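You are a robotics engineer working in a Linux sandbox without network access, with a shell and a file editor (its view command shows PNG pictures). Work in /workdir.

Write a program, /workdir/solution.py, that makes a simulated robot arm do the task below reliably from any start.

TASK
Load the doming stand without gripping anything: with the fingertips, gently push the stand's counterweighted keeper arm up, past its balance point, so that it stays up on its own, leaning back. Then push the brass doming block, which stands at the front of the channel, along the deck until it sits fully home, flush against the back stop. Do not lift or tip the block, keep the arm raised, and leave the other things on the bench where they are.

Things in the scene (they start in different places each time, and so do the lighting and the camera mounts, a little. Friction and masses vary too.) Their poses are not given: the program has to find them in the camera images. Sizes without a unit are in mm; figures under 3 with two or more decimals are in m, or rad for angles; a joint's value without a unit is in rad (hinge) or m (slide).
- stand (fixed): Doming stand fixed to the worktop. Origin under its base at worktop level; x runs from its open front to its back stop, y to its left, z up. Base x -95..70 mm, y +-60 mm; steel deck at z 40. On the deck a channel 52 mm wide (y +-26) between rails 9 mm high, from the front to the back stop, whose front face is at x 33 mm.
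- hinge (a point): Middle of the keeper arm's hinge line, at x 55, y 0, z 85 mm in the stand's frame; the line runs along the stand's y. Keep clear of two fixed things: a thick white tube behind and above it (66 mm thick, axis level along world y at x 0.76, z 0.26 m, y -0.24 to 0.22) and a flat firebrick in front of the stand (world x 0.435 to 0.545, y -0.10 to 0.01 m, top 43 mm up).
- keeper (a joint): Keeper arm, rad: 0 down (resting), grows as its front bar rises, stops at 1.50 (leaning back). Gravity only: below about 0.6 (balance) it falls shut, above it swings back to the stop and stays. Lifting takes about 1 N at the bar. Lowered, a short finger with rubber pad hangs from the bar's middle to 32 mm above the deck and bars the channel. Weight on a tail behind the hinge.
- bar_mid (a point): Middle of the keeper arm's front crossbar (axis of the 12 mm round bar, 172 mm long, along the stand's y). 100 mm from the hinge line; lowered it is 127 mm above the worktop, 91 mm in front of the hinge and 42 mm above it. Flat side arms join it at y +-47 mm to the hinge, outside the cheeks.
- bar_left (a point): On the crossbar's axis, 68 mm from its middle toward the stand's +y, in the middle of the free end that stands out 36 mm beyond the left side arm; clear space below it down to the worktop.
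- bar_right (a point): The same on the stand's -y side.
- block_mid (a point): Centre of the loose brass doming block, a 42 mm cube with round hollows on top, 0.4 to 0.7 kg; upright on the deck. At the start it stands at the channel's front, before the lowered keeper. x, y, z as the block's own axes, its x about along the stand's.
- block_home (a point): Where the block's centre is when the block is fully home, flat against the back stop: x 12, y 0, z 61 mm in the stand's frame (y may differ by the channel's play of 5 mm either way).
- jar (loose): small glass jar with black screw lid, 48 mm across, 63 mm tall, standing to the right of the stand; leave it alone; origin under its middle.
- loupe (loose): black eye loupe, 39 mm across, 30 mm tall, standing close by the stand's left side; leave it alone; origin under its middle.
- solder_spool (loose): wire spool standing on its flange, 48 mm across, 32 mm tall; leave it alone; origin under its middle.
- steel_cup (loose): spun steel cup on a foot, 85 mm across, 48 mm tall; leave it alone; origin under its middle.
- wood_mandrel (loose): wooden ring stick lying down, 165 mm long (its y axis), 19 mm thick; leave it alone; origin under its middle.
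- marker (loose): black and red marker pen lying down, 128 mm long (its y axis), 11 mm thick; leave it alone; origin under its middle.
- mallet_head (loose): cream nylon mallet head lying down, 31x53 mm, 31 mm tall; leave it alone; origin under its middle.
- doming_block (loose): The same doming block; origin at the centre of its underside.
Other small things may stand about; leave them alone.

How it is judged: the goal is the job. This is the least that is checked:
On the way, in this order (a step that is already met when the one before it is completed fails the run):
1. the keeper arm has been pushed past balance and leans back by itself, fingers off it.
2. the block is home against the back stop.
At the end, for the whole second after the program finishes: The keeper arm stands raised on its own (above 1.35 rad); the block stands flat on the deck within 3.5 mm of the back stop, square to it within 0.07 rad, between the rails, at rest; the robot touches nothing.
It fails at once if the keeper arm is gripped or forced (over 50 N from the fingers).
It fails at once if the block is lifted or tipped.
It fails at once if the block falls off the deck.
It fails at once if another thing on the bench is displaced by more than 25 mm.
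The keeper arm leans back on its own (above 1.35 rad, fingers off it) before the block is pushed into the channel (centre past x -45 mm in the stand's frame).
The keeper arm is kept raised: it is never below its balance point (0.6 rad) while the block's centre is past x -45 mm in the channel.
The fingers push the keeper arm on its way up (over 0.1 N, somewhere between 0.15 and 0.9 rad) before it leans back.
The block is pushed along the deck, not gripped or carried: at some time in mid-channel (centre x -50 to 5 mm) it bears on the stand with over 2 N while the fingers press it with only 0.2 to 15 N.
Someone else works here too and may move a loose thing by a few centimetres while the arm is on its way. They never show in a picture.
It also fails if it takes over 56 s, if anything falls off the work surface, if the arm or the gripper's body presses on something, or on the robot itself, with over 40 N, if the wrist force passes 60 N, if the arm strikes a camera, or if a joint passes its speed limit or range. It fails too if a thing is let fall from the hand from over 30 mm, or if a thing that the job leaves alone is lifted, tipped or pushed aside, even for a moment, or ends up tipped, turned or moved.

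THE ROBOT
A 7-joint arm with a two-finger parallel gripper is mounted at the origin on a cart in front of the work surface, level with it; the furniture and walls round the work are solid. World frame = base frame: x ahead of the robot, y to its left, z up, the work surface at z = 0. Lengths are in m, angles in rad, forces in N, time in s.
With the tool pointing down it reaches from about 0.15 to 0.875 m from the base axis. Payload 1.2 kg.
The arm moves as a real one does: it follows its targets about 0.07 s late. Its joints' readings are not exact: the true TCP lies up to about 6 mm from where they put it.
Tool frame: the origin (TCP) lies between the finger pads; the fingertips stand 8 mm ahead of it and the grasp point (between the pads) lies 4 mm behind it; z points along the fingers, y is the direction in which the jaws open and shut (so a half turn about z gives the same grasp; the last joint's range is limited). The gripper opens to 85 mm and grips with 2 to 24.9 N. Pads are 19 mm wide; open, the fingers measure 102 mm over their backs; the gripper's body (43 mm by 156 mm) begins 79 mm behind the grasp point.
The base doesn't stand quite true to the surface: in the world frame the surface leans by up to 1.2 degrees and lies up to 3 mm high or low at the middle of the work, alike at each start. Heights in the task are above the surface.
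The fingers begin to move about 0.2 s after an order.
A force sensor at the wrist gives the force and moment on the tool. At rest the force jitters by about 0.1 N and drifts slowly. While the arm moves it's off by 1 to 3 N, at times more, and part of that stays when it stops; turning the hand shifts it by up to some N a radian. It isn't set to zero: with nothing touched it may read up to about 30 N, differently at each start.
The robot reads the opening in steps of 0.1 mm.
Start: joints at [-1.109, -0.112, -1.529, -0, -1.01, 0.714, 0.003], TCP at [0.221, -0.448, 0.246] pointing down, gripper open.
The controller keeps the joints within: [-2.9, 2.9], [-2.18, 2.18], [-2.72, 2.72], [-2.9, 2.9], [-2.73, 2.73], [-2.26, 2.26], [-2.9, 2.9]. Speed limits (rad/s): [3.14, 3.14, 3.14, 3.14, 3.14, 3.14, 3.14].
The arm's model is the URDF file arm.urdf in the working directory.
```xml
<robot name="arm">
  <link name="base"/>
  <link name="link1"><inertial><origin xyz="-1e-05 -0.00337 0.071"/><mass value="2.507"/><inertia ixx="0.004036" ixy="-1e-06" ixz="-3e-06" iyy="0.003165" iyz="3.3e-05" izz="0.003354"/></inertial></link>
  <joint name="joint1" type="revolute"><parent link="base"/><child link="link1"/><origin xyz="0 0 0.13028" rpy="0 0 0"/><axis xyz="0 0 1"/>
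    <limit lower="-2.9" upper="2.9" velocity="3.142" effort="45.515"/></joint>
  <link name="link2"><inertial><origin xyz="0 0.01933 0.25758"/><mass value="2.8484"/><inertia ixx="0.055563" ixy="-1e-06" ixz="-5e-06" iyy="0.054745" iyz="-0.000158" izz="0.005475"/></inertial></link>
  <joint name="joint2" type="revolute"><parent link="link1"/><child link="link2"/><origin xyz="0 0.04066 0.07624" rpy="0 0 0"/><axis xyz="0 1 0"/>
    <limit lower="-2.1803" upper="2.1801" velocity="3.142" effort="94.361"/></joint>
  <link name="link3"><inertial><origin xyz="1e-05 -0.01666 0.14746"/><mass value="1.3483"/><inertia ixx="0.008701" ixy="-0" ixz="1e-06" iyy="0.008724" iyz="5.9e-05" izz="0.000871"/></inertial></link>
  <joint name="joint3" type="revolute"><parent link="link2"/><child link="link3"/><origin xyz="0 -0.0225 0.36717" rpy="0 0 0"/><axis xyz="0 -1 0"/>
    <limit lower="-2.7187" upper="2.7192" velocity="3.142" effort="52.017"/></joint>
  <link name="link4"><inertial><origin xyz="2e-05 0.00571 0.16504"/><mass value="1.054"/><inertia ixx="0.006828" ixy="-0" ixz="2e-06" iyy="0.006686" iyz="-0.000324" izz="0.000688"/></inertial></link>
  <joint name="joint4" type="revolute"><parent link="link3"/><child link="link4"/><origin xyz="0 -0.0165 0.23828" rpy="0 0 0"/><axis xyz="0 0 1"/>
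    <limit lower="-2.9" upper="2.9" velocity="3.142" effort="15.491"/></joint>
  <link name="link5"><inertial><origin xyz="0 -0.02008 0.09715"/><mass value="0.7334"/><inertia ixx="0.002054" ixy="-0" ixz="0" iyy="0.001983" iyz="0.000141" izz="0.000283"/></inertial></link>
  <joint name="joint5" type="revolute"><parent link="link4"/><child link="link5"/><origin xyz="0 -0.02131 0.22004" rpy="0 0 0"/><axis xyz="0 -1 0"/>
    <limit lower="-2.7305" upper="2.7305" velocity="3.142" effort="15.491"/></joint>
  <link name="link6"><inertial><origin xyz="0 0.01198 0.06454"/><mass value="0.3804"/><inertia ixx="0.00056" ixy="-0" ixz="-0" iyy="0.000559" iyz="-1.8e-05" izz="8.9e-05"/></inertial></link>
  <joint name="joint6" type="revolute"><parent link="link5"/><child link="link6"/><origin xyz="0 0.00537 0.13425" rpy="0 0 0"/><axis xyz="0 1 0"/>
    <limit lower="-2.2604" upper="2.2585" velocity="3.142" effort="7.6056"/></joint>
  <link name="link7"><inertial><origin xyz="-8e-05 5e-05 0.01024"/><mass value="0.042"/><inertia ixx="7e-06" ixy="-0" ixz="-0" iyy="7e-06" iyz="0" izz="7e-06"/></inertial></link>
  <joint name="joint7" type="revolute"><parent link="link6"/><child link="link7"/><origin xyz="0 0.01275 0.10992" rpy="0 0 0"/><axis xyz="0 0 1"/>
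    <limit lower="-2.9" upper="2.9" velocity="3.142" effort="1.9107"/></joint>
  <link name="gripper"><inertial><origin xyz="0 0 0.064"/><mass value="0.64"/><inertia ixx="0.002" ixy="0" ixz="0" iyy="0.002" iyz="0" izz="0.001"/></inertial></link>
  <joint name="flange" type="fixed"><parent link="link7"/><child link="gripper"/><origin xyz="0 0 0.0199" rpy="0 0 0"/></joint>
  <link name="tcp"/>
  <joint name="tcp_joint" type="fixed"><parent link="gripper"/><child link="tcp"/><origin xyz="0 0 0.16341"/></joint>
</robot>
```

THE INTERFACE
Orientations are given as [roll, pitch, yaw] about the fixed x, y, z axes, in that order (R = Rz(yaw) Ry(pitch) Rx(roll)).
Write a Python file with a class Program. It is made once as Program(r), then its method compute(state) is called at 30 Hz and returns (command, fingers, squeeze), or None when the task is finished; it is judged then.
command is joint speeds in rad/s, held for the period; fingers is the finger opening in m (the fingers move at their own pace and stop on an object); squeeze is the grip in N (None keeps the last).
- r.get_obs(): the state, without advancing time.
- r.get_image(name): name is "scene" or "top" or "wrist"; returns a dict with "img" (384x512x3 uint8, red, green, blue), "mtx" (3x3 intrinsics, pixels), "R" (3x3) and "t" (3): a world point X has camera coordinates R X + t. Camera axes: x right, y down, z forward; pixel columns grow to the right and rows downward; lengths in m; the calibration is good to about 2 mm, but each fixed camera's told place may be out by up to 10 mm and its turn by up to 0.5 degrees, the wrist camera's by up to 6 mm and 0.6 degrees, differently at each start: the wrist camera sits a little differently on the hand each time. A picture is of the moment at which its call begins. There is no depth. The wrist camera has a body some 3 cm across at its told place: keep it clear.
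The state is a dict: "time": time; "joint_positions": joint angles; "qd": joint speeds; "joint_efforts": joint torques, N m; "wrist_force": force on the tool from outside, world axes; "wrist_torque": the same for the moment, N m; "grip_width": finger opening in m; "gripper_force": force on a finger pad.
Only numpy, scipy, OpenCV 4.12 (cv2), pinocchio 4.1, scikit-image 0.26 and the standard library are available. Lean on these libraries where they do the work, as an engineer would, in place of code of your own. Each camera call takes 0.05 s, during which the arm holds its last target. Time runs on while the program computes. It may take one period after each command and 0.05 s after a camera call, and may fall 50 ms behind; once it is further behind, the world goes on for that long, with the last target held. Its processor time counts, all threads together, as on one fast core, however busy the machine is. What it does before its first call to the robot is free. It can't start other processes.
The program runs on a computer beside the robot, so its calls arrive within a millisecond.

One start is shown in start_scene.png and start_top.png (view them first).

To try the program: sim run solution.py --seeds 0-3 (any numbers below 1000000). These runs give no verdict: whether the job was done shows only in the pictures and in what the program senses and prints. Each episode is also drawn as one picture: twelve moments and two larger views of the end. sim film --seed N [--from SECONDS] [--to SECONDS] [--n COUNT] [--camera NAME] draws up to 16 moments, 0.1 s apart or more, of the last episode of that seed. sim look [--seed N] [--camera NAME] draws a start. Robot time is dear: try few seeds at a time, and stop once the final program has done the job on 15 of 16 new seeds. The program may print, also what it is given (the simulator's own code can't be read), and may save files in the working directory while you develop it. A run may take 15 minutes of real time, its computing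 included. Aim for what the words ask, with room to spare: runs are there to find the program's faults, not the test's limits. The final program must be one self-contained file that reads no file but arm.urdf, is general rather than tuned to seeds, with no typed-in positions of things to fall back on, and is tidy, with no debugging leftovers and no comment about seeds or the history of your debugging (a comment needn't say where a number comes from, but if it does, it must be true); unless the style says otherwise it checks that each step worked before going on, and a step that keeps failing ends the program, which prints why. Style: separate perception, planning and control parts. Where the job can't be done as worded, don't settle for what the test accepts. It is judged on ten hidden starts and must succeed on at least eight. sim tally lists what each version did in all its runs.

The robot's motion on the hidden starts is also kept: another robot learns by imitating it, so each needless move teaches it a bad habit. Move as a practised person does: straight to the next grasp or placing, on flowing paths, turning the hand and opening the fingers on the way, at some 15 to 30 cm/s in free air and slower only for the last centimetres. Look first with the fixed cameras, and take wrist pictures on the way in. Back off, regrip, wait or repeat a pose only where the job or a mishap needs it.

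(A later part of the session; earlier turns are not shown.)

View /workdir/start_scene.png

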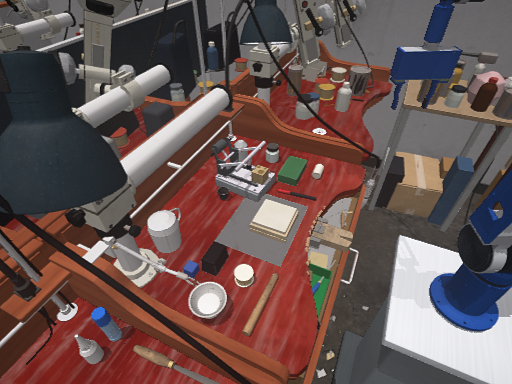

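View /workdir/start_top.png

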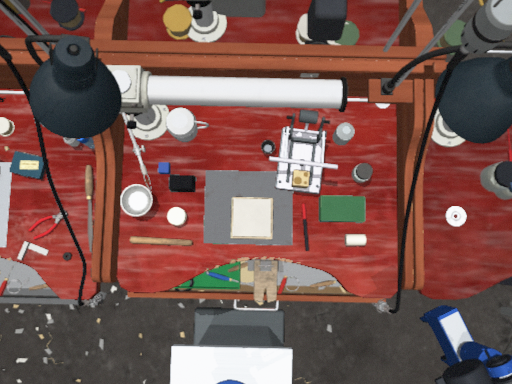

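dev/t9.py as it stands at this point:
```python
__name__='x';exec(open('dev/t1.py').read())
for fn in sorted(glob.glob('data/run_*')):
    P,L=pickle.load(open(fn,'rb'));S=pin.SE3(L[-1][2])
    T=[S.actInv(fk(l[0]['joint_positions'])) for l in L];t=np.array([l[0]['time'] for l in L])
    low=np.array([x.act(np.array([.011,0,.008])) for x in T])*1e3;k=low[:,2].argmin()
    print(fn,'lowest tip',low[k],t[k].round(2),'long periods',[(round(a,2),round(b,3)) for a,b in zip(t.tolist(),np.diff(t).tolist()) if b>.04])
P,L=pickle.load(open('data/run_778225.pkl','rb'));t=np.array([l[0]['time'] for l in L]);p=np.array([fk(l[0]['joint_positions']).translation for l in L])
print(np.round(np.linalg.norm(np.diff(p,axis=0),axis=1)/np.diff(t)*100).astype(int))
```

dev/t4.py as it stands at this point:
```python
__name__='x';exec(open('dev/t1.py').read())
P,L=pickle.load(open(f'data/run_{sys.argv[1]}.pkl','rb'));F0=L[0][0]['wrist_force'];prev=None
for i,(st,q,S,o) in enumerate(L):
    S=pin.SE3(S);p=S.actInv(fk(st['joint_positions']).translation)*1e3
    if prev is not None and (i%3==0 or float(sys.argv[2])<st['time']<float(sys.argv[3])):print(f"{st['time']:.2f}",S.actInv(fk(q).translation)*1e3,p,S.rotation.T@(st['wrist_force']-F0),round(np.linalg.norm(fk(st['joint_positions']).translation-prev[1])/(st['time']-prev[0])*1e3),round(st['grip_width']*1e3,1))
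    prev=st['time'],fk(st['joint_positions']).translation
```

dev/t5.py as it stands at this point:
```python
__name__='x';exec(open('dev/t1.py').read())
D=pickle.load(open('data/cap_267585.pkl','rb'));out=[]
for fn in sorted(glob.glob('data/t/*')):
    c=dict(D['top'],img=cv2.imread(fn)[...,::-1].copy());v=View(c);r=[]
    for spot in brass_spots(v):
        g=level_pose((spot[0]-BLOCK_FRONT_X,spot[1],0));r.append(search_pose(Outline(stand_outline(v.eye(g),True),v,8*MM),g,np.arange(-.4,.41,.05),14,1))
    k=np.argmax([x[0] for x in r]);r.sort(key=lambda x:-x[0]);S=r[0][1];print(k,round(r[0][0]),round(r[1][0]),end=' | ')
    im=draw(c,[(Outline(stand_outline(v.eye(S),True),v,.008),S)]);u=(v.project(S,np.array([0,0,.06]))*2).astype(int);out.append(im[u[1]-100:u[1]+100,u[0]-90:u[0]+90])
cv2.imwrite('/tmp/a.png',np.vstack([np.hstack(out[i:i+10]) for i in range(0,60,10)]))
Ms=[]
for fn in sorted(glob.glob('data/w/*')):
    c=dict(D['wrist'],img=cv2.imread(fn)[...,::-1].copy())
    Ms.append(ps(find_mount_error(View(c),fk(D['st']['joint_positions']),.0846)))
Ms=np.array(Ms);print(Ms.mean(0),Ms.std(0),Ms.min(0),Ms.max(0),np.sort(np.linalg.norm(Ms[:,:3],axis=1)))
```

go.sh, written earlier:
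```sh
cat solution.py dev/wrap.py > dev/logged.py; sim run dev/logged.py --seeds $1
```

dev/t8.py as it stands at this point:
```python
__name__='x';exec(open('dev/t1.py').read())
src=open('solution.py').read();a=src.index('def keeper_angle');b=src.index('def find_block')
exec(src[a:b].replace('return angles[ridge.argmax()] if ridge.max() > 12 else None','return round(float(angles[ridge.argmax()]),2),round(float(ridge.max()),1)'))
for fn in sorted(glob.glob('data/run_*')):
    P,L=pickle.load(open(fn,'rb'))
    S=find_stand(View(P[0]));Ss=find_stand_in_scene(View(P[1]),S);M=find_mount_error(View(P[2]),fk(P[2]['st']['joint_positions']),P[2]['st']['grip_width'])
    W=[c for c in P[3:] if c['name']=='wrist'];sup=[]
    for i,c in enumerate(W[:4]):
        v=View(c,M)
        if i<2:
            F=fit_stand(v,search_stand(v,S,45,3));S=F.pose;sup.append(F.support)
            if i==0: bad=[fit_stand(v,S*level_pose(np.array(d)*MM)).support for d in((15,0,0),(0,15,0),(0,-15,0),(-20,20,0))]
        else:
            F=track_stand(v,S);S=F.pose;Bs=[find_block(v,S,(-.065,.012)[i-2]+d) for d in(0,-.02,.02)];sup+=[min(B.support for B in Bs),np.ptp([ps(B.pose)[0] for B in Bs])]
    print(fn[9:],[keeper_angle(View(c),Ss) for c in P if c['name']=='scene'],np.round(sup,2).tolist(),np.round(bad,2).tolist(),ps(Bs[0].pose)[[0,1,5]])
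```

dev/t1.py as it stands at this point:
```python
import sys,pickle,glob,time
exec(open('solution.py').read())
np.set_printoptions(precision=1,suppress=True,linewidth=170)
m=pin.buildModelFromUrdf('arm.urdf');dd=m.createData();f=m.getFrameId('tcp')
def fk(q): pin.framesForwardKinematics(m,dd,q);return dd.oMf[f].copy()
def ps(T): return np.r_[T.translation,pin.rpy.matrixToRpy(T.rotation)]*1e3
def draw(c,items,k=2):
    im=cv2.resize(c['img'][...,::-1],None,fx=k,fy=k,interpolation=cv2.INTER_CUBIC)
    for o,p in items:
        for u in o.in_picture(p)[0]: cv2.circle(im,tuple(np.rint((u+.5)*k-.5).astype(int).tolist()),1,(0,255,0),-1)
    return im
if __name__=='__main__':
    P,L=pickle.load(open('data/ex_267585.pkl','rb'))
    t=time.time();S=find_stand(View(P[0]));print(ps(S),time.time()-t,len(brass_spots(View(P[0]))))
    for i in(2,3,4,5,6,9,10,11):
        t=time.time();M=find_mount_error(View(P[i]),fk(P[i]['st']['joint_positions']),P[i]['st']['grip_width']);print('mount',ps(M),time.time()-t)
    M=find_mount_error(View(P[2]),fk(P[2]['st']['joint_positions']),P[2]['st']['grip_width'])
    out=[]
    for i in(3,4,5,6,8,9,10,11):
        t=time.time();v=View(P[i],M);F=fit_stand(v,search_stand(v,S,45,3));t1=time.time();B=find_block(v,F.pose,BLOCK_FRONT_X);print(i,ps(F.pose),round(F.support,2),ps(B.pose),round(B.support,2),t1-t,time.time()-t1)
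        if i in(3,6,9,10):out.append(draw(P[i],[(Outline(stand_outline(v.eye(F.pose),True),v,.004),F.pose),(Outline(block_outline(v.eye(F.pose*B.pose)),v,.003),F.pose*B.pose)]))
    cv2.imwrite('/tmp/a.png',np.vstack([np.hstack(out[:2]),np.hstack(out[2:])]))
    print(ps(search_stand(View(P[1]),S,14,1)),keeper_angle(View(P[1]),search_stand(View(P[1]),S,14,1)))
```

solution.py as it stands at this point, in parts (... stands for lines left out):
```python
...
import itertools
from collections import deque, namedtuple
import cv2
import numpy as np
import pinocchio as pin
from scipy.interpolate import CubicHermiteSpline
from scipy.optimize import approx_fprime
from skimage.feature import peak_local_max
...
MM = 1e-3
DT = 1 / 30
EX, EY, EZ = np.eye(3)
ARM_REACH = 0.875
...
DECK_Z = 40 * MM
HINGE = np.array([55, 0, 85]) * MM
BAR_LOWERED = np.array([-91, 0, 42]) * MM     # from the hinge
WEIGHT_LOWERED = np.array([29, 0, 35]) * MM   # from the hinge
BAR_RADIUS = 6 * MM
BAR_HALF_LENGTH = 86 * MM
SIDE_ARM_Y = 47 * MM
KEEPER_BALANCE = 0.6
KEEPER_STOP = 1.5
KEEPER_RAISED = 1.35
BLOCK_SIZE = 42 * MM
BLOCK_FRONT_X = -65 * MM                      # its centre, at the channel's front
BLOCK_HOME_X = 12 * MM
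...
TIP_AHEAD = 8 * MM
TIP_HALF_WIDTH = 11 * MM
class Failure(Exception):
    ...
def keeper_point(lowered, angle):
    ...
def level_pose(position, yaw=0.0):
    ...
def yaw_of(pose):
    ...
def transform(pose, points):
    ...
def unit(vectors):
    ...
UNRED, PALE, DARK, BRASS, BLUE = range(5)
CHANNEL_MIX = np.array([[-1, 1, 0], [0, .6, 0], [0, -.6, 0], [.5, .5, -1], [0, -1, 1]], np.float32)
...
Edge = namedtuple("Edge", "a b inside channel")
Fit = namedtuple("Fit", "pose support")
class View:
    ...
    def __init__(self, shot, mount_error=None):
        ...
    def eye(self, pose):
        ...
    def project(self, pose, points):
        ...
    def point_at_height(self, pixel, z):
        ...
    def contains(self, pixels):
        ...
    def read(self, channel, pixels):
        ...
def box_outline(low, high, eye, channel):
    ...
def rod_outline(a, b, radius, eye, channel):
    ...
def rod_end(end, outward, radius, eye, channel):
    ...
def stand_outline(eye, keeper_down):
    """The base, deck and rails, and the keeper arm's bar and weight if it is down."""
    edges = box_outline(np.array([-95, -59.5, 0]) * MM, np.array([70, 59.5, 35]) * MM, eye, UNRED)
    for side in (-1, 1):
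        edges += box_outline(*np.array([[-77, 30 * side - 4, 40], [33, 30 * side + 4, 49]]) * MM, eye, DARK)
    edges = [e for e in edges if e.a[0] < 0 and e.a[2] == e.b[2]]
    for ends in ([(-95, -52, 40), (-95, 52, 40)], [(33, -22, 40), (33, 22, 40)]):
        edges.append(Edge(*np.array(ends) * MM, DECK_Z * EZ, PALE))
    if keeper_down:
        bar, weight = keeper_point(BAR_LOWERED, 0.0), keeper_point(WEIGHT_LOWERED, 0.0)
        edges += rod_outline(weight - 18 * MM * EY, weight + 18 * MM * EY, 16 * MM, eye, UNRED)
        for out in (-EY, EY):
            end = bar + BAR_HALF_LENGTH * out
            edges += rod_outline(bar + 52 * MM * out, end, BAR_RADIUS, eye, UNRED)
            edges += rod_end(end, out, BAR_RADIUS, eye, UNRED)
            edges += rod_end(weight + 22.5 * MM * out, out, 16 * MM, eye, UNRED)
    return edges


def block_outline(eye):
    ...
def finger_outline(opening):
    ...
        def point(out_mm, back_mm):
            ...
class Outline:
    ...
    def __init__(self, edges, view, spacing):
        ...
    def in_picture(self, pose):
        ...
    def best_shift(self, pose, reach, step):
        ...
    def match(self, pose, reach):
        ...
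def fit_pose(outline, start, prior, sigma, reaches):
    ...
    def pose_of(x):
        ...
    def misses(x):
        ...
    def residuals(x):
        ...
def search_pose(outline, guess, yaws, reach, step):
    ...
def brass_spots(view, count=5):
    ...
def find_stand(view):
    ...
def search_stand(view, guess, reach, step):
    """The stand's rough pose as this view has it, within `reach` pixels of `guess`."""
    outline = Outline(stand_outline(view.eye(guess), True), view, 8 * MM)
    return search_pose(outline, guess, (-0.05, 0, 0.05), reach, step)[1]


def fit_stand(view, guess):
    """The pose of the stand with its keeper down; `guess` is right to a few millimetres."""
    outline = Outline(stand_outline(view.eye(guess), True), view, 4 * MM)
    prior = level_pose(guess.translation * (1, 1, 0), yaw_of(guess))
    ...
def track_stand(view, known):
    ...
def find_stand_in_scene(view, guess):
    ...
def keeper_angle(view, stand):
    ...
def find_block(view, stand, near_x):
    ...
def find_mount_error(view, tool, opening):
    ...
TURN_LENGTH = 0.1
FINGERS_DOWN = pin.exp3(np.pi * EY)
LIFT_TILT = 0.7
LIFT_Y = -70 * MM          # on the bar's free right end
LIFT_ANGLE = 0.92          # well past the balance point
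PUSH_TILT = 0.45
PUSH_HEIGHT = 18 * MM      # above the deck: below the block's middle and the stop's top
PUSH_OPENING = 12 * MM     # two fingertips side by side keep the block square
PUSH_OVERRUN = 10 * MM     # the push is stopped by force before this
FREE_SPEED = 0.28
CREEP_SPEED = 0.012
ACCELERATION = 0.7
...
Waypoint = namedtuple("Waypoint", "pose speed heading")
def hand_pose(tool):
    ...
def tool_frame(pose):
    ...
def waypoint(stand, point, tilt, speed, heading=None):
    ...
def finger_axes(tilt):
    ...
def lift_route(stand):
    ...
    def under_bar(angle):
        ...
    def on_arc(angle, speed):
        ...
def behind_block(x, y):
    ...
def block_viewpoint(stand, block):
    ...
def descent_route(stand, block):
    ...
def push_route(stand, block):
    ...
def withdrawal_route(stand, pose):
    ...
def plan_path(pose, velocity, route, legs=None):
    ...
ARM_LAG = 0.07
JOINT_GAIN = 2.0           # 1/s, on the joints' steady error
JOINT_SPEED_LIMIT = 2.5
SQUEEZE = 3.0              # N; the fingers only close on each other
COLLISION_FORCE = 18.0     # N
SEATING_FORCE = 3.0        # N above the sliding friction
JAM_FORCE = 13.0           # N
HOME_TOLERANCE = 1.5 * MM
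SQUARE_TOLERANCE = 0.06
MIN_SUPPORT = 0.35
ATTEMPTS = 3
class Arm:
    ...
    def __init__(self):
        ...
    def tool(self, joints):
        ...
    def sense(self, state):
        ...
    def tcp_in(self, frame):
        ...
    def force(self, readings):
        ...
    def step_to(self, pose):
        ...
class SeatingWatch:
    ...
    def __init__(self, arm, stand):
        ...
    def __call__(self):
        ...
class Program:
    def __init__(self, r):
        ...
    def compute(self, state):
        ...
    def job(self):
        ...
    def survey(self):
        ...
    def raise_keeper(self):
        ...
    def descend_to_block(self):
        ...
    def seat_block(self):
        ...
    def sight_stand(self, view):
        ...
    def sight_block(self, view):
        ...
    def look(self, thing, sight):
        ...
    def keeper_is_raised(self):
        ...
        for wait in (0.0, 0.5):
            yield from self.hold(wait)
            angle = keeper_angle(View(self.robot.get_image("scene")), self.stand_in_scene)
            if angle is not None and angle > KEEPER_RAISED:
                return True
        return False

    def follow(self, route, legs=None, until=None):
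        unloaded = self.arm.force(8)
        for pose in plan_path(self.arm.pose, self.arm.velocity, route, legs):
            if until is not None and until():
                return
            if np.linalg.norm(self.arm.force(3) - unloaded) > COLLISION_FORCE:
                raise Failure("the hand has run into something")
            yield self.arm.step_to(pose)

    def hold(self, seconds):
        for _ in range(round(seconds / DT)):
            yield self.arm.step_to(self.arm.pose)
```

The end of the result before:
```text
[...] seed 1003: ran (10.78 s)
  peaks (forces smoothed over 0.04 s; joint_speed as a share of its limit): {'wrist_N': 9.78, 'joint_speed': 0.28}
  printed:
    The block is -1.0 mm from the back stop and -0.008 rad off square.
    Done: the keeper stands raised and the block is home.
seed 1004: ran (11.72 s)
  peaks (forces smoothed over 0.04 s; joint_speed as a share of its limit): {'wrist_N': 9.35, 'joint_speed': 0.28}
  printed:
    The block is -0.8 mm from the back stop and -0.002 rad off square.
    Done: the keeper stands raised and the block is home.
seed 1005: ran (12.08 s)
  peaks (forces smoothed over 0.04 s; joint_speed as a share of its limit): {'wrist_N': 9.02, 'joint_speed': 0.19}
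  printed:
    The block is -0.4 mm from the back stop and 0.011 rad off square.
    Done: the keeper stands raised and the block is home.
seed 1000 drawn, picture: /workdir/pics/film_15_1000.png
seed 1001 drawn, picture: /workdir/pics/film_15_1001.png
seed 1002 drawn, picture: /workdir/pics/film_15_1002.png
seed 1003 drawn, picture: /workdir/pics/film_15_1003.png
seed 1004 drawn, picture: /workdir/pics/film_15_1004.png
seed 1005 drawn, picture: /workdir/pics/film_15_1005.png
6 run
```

```bash
cd /workdir; sh dev/go.sh 1004-1005; python3 dev/t8.py; python3 dev/t9.py | grep lowest
```

View /workdir/pics/film_15_1005.png

```text
seed 1004: ran (10.82 s)
  peaks (forces smoothed over 0.04 s; joint_speed as a share of its limit): {'wrist_N': 9.66, 'joint_speed': 0.28}
  printed:
    id 609415 top [ 646.  -168.7   -0.     0.     0.   -50. ] scene [ 654.3 -147.4   -0.    -3.2   -1.8  -45.2] mount [-0.5 -4.5  1.5  0.8  0.1  4.7]
    1.85 stand [ 649.8 -150.3   -4.6    3.7   -1.9  -40.5] 0.58
    2.43 stand [ 649.3 -151.2   -3.6   -9.2   -1.5  -42.6] 0.6
    5.52 stand [ 648.2 -152.3   -5.6   -9.1   -1.   -42.8] block -65.0 [-65.5   1.3  40.2   0.3   0.7  -2.9] 0.89
     keeper 1.4750000000000008
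    9.42 stand [ 648.  -152.5   -5.9   -8.1   -0.6  -42.9] block 13.1 [12.8  0.5 40.3  0.3  0.6 -1.2] 0.83
     keeper 1.4750000000000008
    The block is -0.8 mm from the back stop and -0.001 rad off square.
    Done: the keeper stands raised and the block is home.
seed 1005: ran (12.08 s)
  peaks (forces smoothed over 0.04 s; joint_speed as a share of its limit): {'wrist_N': 8.97, 'joint_speed': 0.19}
  printed:
    id 384214 top [641.1 -22.7   0.    0.   -0.   50. ] scene [652.6 -21.6   0.7  -3.5  -3.5  53.8] mount [-1.1  2.5  1.4 -0.5  0.   3. ]
    2.25 stand [656.3  -3.3  -4.6  31.7 -41.2  30.9] 0.55
    2.87 stand [650.2  -6.7  -3.2  22.    7.2  47.2] 0.49
    6.85 stand [648.8  -7.8  -5.1  21.5   6.8  42. ] block -65.0 [-65.2   3.   40.   -0.   -0.2 -14.3] 0.94
     keeper 1.4500000000000006
    10.68 stand [648.9  -8.4  -4.8  21.3   6.6  39.8] block 12.0 [12.4  2.5 40.2 -0.2  0.2  9.3] 0.87
     keeper 1.4500000000000006
    The block is -0.4 mm from the back stop and 0.009 rad off square.
    Done: the keeper stands raised and the block is home.
seed 1004 drawn, picture: /workdir/pics/film_17_1004.png
seed 1005 drawn, picture: /workdir/pics/film_17_1005.png
2 run
191688.pkl [None, np.float64(1.5000000000000009), np.float64(1.5000000000000009)] [0.52, 0.55, 0.96, 0.02, 0.54, 0.0] [0.36, 0.23, 0.21, 0.06] [13.  -1.2 -4.9]
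267585.pkl [None, np.float64(1.4750000000000008), np.float64(1.4750000000000008)] [0.55, 0.58, 1.0, 0.0, 0.85, 0.0] [0.4, 0.2, 0.21, 0.14] [13.   0.9 -2.3]
384214.pkl [None, np.float64(1.4500000000000006), np.float64(1.4500000000000006)] [0.55, 0.49, 0.94, 0.01, 0.87, 0.0] [0.43, 0.18, 0.24, 0.11] [12.4  2.5  9.2]
389937.pkl [None, np.float64(1.5000000000000009), np.float64(1.5000000000000009)] [0.64, 0.64, 0.94, 0.01, 0.93, 0.01] [0.45, 0.21, 0.29, 0.1] [13.3 -2.2 -2.4]
475572.pkl [None, np.float64(1.5750000000000008), np.float64(1.5750000000000008)] [0.51, 0.59, 0.96, 0.0, 0.89, 0.01] [0.39, 0.18, 0.22, 0.12] [12.6  1.4 14.2]
609415.pkl [None, np.float64(1.4750000000000008), np.float64(1.4750000000000008)] [0.58, 0.6, 0.89, 0.01, 0.83, 0.01] [0.45, 0.17, 0.18, 0.1] [12.8  0.5 -1.2]
774337.pkl [None, None, None, np.float64(1.5000000000000009), np.float64(1.5000000000000009), np.float64(1.5000000000000009)] [0.52, 0.53, 0.89, 0.01, 0.16, 108.42] [0.42, 0.15, 0.19, 0.09] [ 57.3  -3.  -35.2]
778225.pkl [None, np.float64(1.5000000000000009), np.float64(1.5000000000000009)] [0.51, 0.52, 0.91, 0.13, 0.91, 0.0] [0.37, 0.18, 0.14, 0.11] [12.3  0.4  8.4]
data/run_191688.pkl lowest tip [-28.2  -1.2  48.6] 8.72 long periods [(0.0, 0.183), (2.15, 0.083), (2.63, 0.083), (5.72, 0.083), (6.63, 0.083)]
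data/run_267585.pkl lowest tip [-114.4    2.3   44.5] 6.52 long periods [(0.0, 0.183), (2.02, 0.083), (2.53, 0.083), (5.58, 0.133)]
data/run_384214.pkl lowest tip [-28.9   1.8  47.9] 9.82 long periods [(0.0, 0.183), (2.25, 0.083), (2.87, 0.083), (6.85, 0.083), (7.77, 0.083)]
data/run_389937.pkl lowest tip [-111.6    2.2   47.9] 6.48 long periods [(0.0, 0.183), (1.95, 0.083), (2.47, 0.083), (5.48, 0.083), (6.4, 0.083)]
data/run_475572.pkl lowest tip [-28.4   1.4  48.8] 8.72 long periods [(0.0, 0.183), (2.12, 0.083), (2.63, 0.083), (5.68, 0.083), (6.6, 0.083)]
data/run_609415.pkl lowest tip [-27.7   1.4  48.6] 8.55 long periods [(0.0, 0.183), (1.85, 0.083), (2.43, 0.083), (5.52, 0.083), (6.4, 0.083)]
data/run_774337.pkl lowest tip [-52.8   0.9  48.2] 14.1 long periods [(0.0, 0.183), (2.18, 0.083), (2.73, 0.083), (4.78, 0.083), (5.7, 0.083), (6.25, 0.083), (7.37, 0.083), (7.95, 0.083), (11.97, 0.083), (12.85, 0.083), (15.2, 0.133)]
data/run_778225.pkl lowest tip [-28.3  -1.6  47.9] 8.88 long periods [(0.0, 0.183), (2.32, 0.083), (2.83, 0.083), (5.88, 0.083), (6.77, 0.083)]
```

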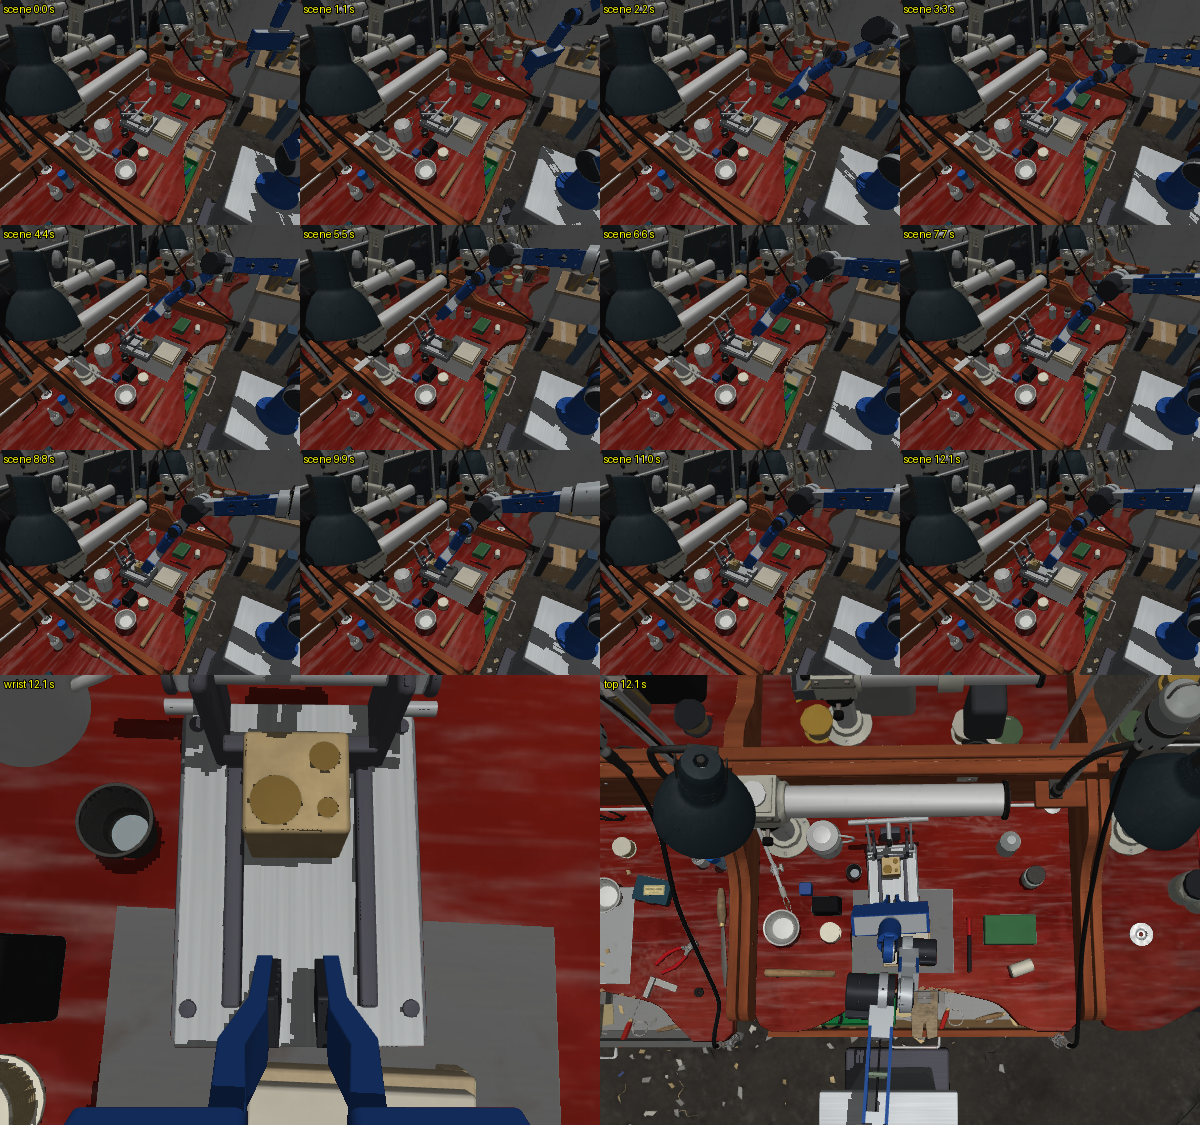

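```bash
cd /workdir; python3 dev/t4.py 384214 0 0 | sed -n '42,62p'
cat > dev/t10.py <<'E'
__name__='x';exec(open('dev/t1.py').read())
for fn in sorted(glob.glob('data/run_*')):
    P,L=pickle.load(open(fn,'rb'))
    S=find_stand(View(P[0]));M=find_mount_error(View(P[2]),fk(P[2]['st']['joint_positions']),P[2]['st']['grip_width'])
    W=[c for c in P[3:] if c['name']=='wrist'];o=[]
    for i,c in enumerate(W[:3]):
        v=View(c,M);F=fit_stand(v,search_stand(v,S,45,3)) if i<2 else track_stand(v,S);S=F.pose
        o.append((S.act(np.array([-.036,-.07,.127]))*1e3,ps(S)[3:5],round(float(F.support),2)))
    print(fn[9:15],o[0][0]-o[1][0],o[2][0]-o[1][0],*[x[1] for x in o],[x[2] for x in o])
E
python3 dev/t10.py; python3 - <<'E'
s=open('solution.py').read()
s=s.replace('''    for ends in ([(-95, -52, 40), (-95, 52, 40)], [(33, -22, 40), (33, 22, 40)]):
        edges.append(Edge(*np.array(ends) * MM, DECK_Z * EZ, PALE))
    if keeper_down:
        bar, weight = keeper_point(BAR_LOWERED, 0.0), keeper_point(WEIGHT_LOWERED, 0.0)
        edges += rod_outline(weight - 18 * MM * EY, weight + 18 * MM * EY, 16 * MM, eye, UNRED)
        for out in (-EY, EY):
            end = bar + BAR_HALF_LENGTH * out
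            edges += rod_outline(bar + 52 * MM * out, end, BAR_RADIUS, eye, UNRED)
            edges += rod_end(end, out, BAR_RADIUS, eye, UNRED)
            edges += rod_end(weight + 22.5 * MM * out, out, 16 * MM, eye, UNRED)
    return edges
''','''    edges.append(Edge(*np.array([(-95, -52, 40), (-95, 52, 40), (0, 0, 40)]) * MM, PALE))
    if not keeper_down:
        return edges + [Edge(*np.array([(33, -22, 40), (33, 22, 40), (0, 0, 40)]) * MM, PALE)]
    bar, weight = keeper_point(BAR_LOWERED, 0.0), keeper_point(WEIGHT_LOWERED, 0.0)
    edges += rod_outline(weight - 18 * MM * EY, weight + 18 * MM * EY, 16 * MM, eye, UNRED)
    for out in (-EY, EY):
        end = bar + BAR_HALF_LENGTH * out
        edges += rod_outline(bar + 52 * MM * out, end, BAR_RADIUS, eye, UNRED)
        edges += rod_end(end, out, BAR_RADIUS, eye, UNRED)
        edges += rod_end(weight + 22.5 * MM * out, out, 16 * MM, eye, UNRED)
    return edges
''').replace('''"""The base, deck and rails, and the keeper arm's bar and weight if it is down."""''','''"""The base, deck and rails, with the lowered keeper's bar and weight or else the
    foot of the back stop, which the lowered bar hides."""''')
s=s.replace('''            yield self.arm.step_to(pose)

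''','''            yield self.arm.step_to(pose)
        if legs is None:
            self.arm.velocity = np.zeros(6)

''')
s=s.replace('''    def follow(self, route, legs=None, until=None):
''','''    def follow(self, route, legs=None, until=None):
        """Move along the route: to rest at its end, through its first `legs`, or `until` true."""
''')
open('solution.py','w').write(s)
E
echo; python3 dev/t10.py; python3 dev/t8.py | cut -c1-120; python3 dev/t5.py
```

```text
4.45 [ -3.  -70.  155.9] [-10.2 -70.5 151.5] [ 0.1  0.3 -0.2] 84 0.5
4.55 [  5.1 -70.  159.9] [ -2.4 -70.1 156.1] [-0.6 -0.9 -0.4] 91 0.5
4.65 [ 13.4 -70.  163.3] [  5.6 -69.4 160. ] [-0.8 -0.6  0.5] 90 0.5
4.75 [ 21.7 -70.  165.8] [ 14.  -67.8 162.9] [ 0.2 -0.4 -0.6] 91 0.5
4.85 [ 24.8 -70.  166.5] [ 21.8 -67.7 165.3] [-0.1  0.3  0.7] 76 0.5
4.95 [ 29.2 -69.9 167.5] [ 24.3 -68.7 165.8] [ 0.2 -0.3 -0.3] 11 0.5
5.05 [ 34.8 -68.6 169.1] [ 28.1 -69.5 166. ] [ 0.2 -0.2 -0.4] 66 0.5
5.15 [ 32.4 -65.8 169. ] [ 33.7 -70.2 168.8] [ 0.6 -0.2  0.1] 42 4.9
5.25 [ 24.  -62.  167.4] [ 31.4 -68.3 168.6] [ 1.5 -0.6 -0.2] 62 11.0
5.35 [ 14.8 -58.8 165.4] [ 23.7 -64.  168. ] [-0.6 -0.8 -0.3] 72 11.9
5.45 [  5.7 -55.7 163.3] [ 15.  -58.5 167.1] [ 0.2 -0.3  0.1] 121 12.0
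5.55 [ -3.5 -52.8 161. ] [  5.1 -52.6 163.7] [ 0.4  0.6 -0.9] 110 12.0
5.65 [-12.7 -50.  158.6] [ -4.9 -52.1 160.5] [-0.6 -1.8 -1. ] 103 12.0
5.75 [-21.9 -47.1 156. ] [-14.2 -50.6 157.9] [ 0.  -0.9 -0.3] 98 12.0
5.85 [-31.  -44.3 153.3] [-23.2 -47.8 155.3] [ 0.1 -0.2 -0. ] 98 12.0
5.95 [-40.1 -41.5 150.4] [-31.9 -44.1 152.6] [ 0.4 -0.4 -0.8] 99 12.0
6.05 [-49.1 -38.7 147.3] [-40.6 -40.1 149.9] [-0.6 -0.4 -0.6] 97 12.0
6.15 [-58.1 -35.8 144.1] [-49.6 -38.5 146.8] [ 0.3 -0.4 -0.6] 97 12.0
6.25 [-66.9 -32.8 140.6] [-58.4 -36.  143.7] [ 0.1  0.2 -0.1] 98 12.0
6.35 [-75.7 -29.8 136.8] [-67.2 -32.7 140.2] [ 0.4 -0.5 -0.4] 101 12.0
6.45 [-84.2 -26.7 132.7] [-76.  -29.8 136.3] [ 0.2  0.  -1. ] 99 12.0
191688 [ 0.1  0.7 -0.7] [-0.5 -0.7 -3. ] [15.5  8.9] [14.1  6.1] [13.9  5.9] [0.53, 0.55, 0.81]
267585 [ 0.2  1.  -0.7] [-0.6 -0.7 -3. ] [21.8 -1.6] [18.  -0.8] [18.6 -0.9] [0.55, 0.58, 0.81]
384214 [-1.1  2.5 -3.9] [-1.8 -0.9 -1.8] [ 31.7 -41.3] [22.1  7.4] [21.5  7. ] [0.55, 0.49, 0.73]
389937 [ 2.2  0.1 -2.3] [-3.  -0.7 -3.3] [ 20.5 -10.2] [  7.1 -10.6] [  7.7 -10.6] [0.64, 0.64, 0.84]
475572 [ 0.5  0.3 -0.7] [-0.5 -0.9 -3. ] [12.  -5.7] [11.4 -1.1] [11.6 -1.3] [0.51, 0.59, 0.79]
609415 [ 0.5 -0.9 -2. ] [-1.1 -1.1 -2. ] [ 4.1 -1.7] [-9.5 -1.6] [-9.3 -1.1] [0.58, 0.6, 0.77]
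774337 [ 0.6  0.3 -1.6] [-0.5 -0.7 -1.8] [16.7 14.1] [13.   8.8] [12.9  8.5] [0.53, 0.53, 0.58]
778225 [ 0.6  0.6 -1.1] [-0.2 -0.7 -0.7] [13.4 13.4] [11.5 14.9] [10.8 14.8] [0.51, 0.52, 0.74]

191688 [-0.4  0.8  0. ] [-0.6 -0.9 -2.3] [16.  10.1] [16.6 11.9] [16.4 11.7] [0.54, 0.57, 0.8]
267585 [ 0.2  1.1 -0.2] [-0.7 -0.9 -2.4] [22.9  5.5] [20.5  5.1] [21.   4.9] [0.56, 0.57, 0.8]
384214 [-1.1  2.6 -3.9] [-1.8 -0.9 -1.9] [ 31.7 -41.2] [22.1  7.3] [21.6  6.9] [0.58, 0.52, 0.73]
389937 [ 1.5 -0.  -1.4] [-3.1 -0.9 -2.5] [ 20.1 -10.8] [ 8.  -7.6] [ 8.5 -7.8] [0.67, 0.59, 0.83]
475572 [ 0.6  0.4 -0.6] [-0.4 -1.  -2.3] [14.7  3.8] [13.9  6.2] [14.   5.9] [0.53, 0.54, 0.77]
609415 [ 0.2 -0.9 -1.5] [-1.2 -1.2 -1.5] [ 4.6 -1.3] [-8.3  1.1] [-8.3  1.6] [0.6, 0.58, 0.77]
774337 [ 0.2  0.4 -1.2] [-0.5 -0.8 -1.5] [17.  14.7] [14.6 13.4] [14.4 13.1] [0.55, 0.54, 0.55]
778225 [ 0.5  0.6 -0.9] [-0.3 -0.8 -0.5] [13.3 13.3] [12.1 15.3] [11.3 15.2] [0.53, 0.56, 0.74]
191688.pkl [None, np.float64(1.4750000000000008), np.float64(1.4750000000000008)] [0.54, 0.57, 0.96, 0.0, 0.52, 0.01] [0
267585.pkl [None, np.float64(1.4750000000000008), np.float64(1.4750000000000008)] [0.56, 0.57, 1.0, 0.0, 0.82, 0.0] [0.4
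384214.pkl [None, np.float64(1.4500000000000006), np.float64(1.4500000000000006)] [0.58, 0.52, 0.94, 0.01, 0.86, 0.0] [0
389937.pkl [None, np.float64(1.5000000000000009), np.float64(1.5000000000000009)] [0.67, 0.59, 0.94, 0.0, 0.93, 0.0] [0.
475572.pkl [None, np.float64(1.5750000000000008), np.float64(1.5750000000000008)] [0.53, 0.54, 0.98, 0.0, 0.88, 0.0] [0.
609415.pkl [None, np.float64(1.4750000000000008), np.float64(1.4750000000000008)] [0.6, 0.58, 0.9, 0.01, 0.83, 0.01] [0.
774337.pkl [None, None, None, np.float64(1.5000000000000009), np.float64(1.5000000000000009), np.float64(1.5000000000000
778225.pkl [None, np.float64(1.5000000000000009), np.float64(1.5000000000000009)] [0.53, 0.56, 0.9, 0.13, 0.92, 0.01] [0
0 21 6 | 0 21 6 | 0 24 7 | 0 21 6 | 0 25 6 | 0 24 7 | 0 25 6 | 0 24 7 | 0 24 7 | 0 23 7 | 0 24 6 | 0 25 7 | 0 24 7 | 0 24 7 | 0 22 7 | 0 24 7 | 0 25 7 | 0 23 7 | 0 26 7 | 0 24 7 | 0 23 7 | 0 23 8 | 0 25 6 | 0 23 7 | 0 24 7 | 0 21 6 | 0 24 7 | 0 24 6 | 0 22 7 | 0 24 7 | 0 22 7 | 0 24 7 | 0 23 7 | 0 21 8 | 0 24 8 | 0 22 7 | 0 24 7 | 0 25 6 | 0 21 7 | 0 23 7 | 0 24 6 | 0 23 7 | 0 24 7 | 0 21 6 | 0 24 7 | 0 22 7 | 0 23 7 | 0 23 7 | 0 22 6 | 0 22 6 | 0 21 7 | 0 23 6 | 0 24 7 | 0 24 7 | 0 25 7 | 0 25 8 | 0 22 6 | 0 22 7 | 0 25 7 | 0 24 6 | [ 0.2 -0.1 -2.7 -0.1  0.1  2.3] [2.1 2.7 2.7 0.5 0.4 2.8] [-4.5 -5.5 -7.7 -1.  -1.1 -3.8] [4.3 4.7 2.3 0.8 0.9 7.2] [1.  1.1 1.3 2.4 2.4 2.5 2.8 2.9 3.  3.1 3.3 3.5 3.5 3.6 4.1 4.5 4.5 4.7 4.8 4.9 5.  5.1 5.4 5.6 5.6 5.6 5.7 5.9 5.9 6.1 6.1 6.6 6.7 6.9 6.9 7.  7.2 7.9 8.  8.4]
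```

```bash
cd /workdir; cat > /tmp/v.py <<'E'
__name__='x';exec(open('dev/t1.py').read())
P,L=pickle.load(open('data/run_384214.pkl','rb'))
S=find_stand(View(P[0]));M=find_mount_error(View(P[2]),fk(P[2]['st']['joint_positions']),P[2]['st']['grip_width'])
c=P[3];v=View(c,M);G=search_stand(v,S,45,3);F=fit_stand(v,G).pose;print(ps(S),ps(G),ps(F))
cv2.imwrite('/tmp/a.png',np.hstack([draw(c,[(Outline(stand_outline(v.eye(T),True),v,.004),T)],3)[:950,:900] for T in(G,F)]))
E
python3 /tmp/v.py
```

View /tmp/a.png

```text
[641.1 -22.6   0.    0.   -0.   50. ] [653.9  -7.9   0.    0.    0.    0. ] [656.3  -3.3  -4.6  31.7 -41.2  30.7]
```

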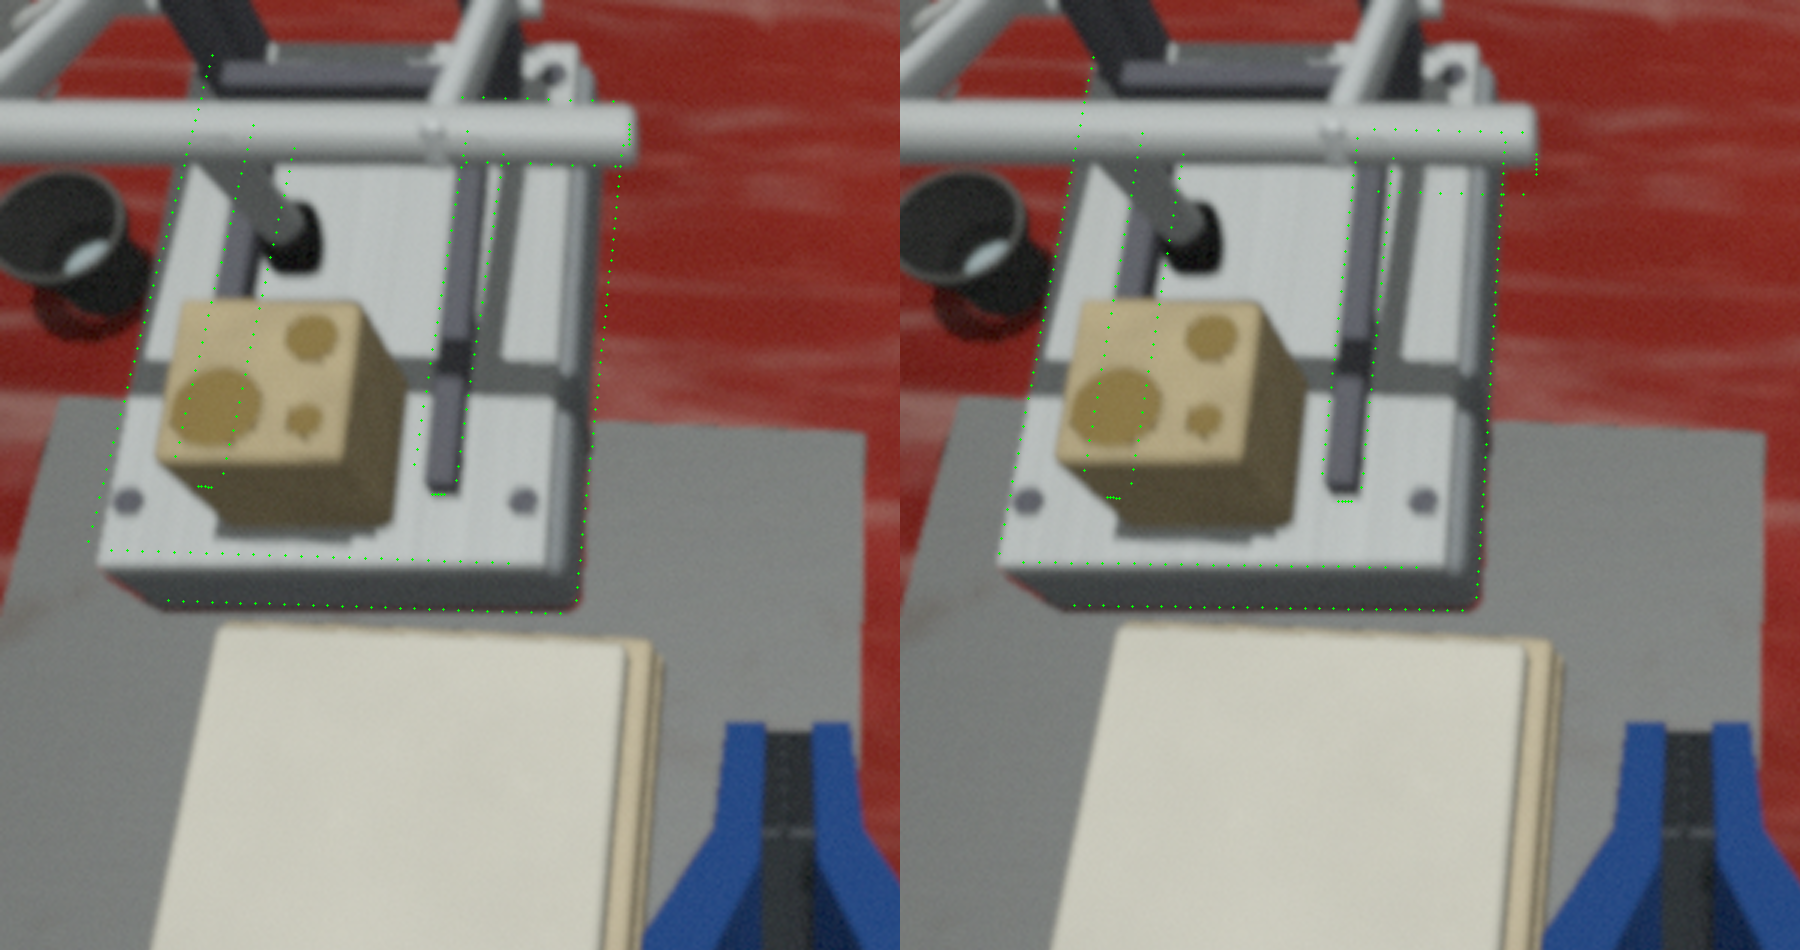

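```bash
cd /workdir; python3 - <<'E'
s=open('solution.py').read()
s=s.replace('''    """The stand's rough pose as this view has it, within `reach` pixels of `guess`."""
    outline = Outline(stand_outline(view.eye(guess), True), view, 8 * MM)
    return search_pose(outline, guess, (-0.05, 0, 0.05), reach, step)[1]
''','''    """The stand's rough pose as this view has it, within `reach` pixels of `guess`.

    A shift in the picture ignores parallax, so a second, finer pass follows the first.
    """
    for turn, pass_reach, pass_step in ((0.05, reach, step), (0.025, 4 * step, min(step, 2))):
        outline = Outline(stand_outline(view.eye(guess), True), view, 8 * MM)
        _, guess = search_pose(outline, guess, np.arange(-2, 3) * turn, pass_reach, pass_step)
    return guess
''').replace('np.arange(-2, 3) * turn','(-turn, 0, turn)')
open('solution.py','w').write(s)
E
python3 dev/t10.py; python3 dev/t8.py | cut -c1-100
cat > /tmp/v.py <<'E'
__name__='x';exec(open('dev/t1.py').read())
rng=np.random.default_rng(0)
for fn in sorted(glob.glob('data/run_*')):
    P,L=pickle.load(open(fn,'rb'));M=find_mount_error(View(P[2]),fk(P[2]['st']['joint_positions']),P[2]['st']['grip_width']);T=pin.SE3(L[-1][2]);e=[]
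    V=[View(P[3],M),View(P[4],M)];b=np.array([-.036,-.07,.127]);t=time.time()
    for k in range(25):
        S=level_pose(T.translation*(1,1,0)+np.r_[rng.uniform(-.022,.022,2),0],yaw_of(T)+rng.uniform(-.05,.05));r=[]
        for v in V:S=fit_stand(v,search_stand(v,S,45,3)).pose;r.append(np.linalg.norm(S.act(b)-T.act(b))*1e3)
        e.append(r)
    print(np.min(e,0),np.max(e,0),round((time.time()-t)/50,3))
E
python3 /tmp/v.py
```

```text
191688 [-0.3  0.8 -0.1] [-0.6 -0.9 -2.3] [16.1 10.6] [16.6 11.8] [16.4 11.6] [0.54, 0.57, 0.8]
267585 [ 0.3  1.1 -0.3] [-0.7 -0.9 -2.5] [22.8  5.9] [20.4  4.8] [20.9  4.6] [0.56, 0.57, 0.8]
384214 [-0.4  2.4 -3.3] [-1.8 -1.  -1.8] [ 30.7 -28.9] [22.1  7.6] [21.6  7.2] [0.55, 0.52, 0.73]
389937 [ 1.6 -0.  -1.4] [-3.1 -0.9 -2.6] [ 20.1 -10.9] [ 8.  -7.6] [ 8.5 -7.7] [0.67, 0.6, 0.82]
475572 [ 0.6  0.4 -0.6] [-0.4 -1.  -2.3] [14.4  3.6] [14.   6.2] [14.2  5.9] [0.52, 0.54, 0.77]
609415 [ 0.2 -1.  -1.5] [-1.2 -1.2 -1.5] [ 4.6 -1.3] [-8.7  0.9] [-8.6  1.3] [0.6, 0.58, 0.77]
774337 [ 0.3  0.4 -1.2] [-0.5 -0.8 -1.5] [17.1 15. ] [14.7 13.5] [14.6 13.1] [0.55, 0.54, 0.55]
778225 [ 0.5  0.6 -0.9] [-0.3 -0.8 -0.6] [13.4 13.6] [12.  15.2] [11.2 15.1] [0.53, 0.56, 0.74]
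191688.pkl [None, np.float64(1.4750000000000008), np.float64(1.4750000000000008)] [0.54, 0.57, 0.96,
267585.pkl [None, np.float64(1.4750000000000008), np.float64(1.4750000000000008)] [0.56, 0.57, 1.0, 
384214.pkl [None, np.float64(1.4500000000000006), np.float64(1.4500000000000006)] [0.55, 0.52, 0.95,
389937.pkl [None, np.float64(1.5000000000000009), np.float64(1.5000000000000009)] [0.67, 0.6, 0.94, 
475572.pkl [None, np.float64(1.5750000000000008), np.float64(1.5750000000000008)] [0.52, 0.54, 0.98,
609415.pkl [None, np.float64(1.4750000000000008), np.float64(1.4750000000000008)] [0.6, 0.58, 0.89, 
774337.pkl [None, None, None, np.float64(1.5000000000000009), np.float64(1.5000000000000009), np.flo
778225.pkl [None, np.float64(1.5000000000000009), np.float64(1.5000000000000009)] [0.53, 0.56, 0.9, 
[3.1 2.9] [3.2 2.9] 0.013
[3.2 2.7] [3.3 2.8] 0.012
[4.5 2.9] [4.7 2.9] 0.012
[5.5 4.9] [5.6 5. ] 0.012
[3.5 3.6] [24.3 21.1] 0.012
[1.8 2.8] [1.9 2.8] 0.011
[1.5 1.5] [1.6 1.6] 0.011
[1.6 0.7] [1.7 0.7] 0.012
```

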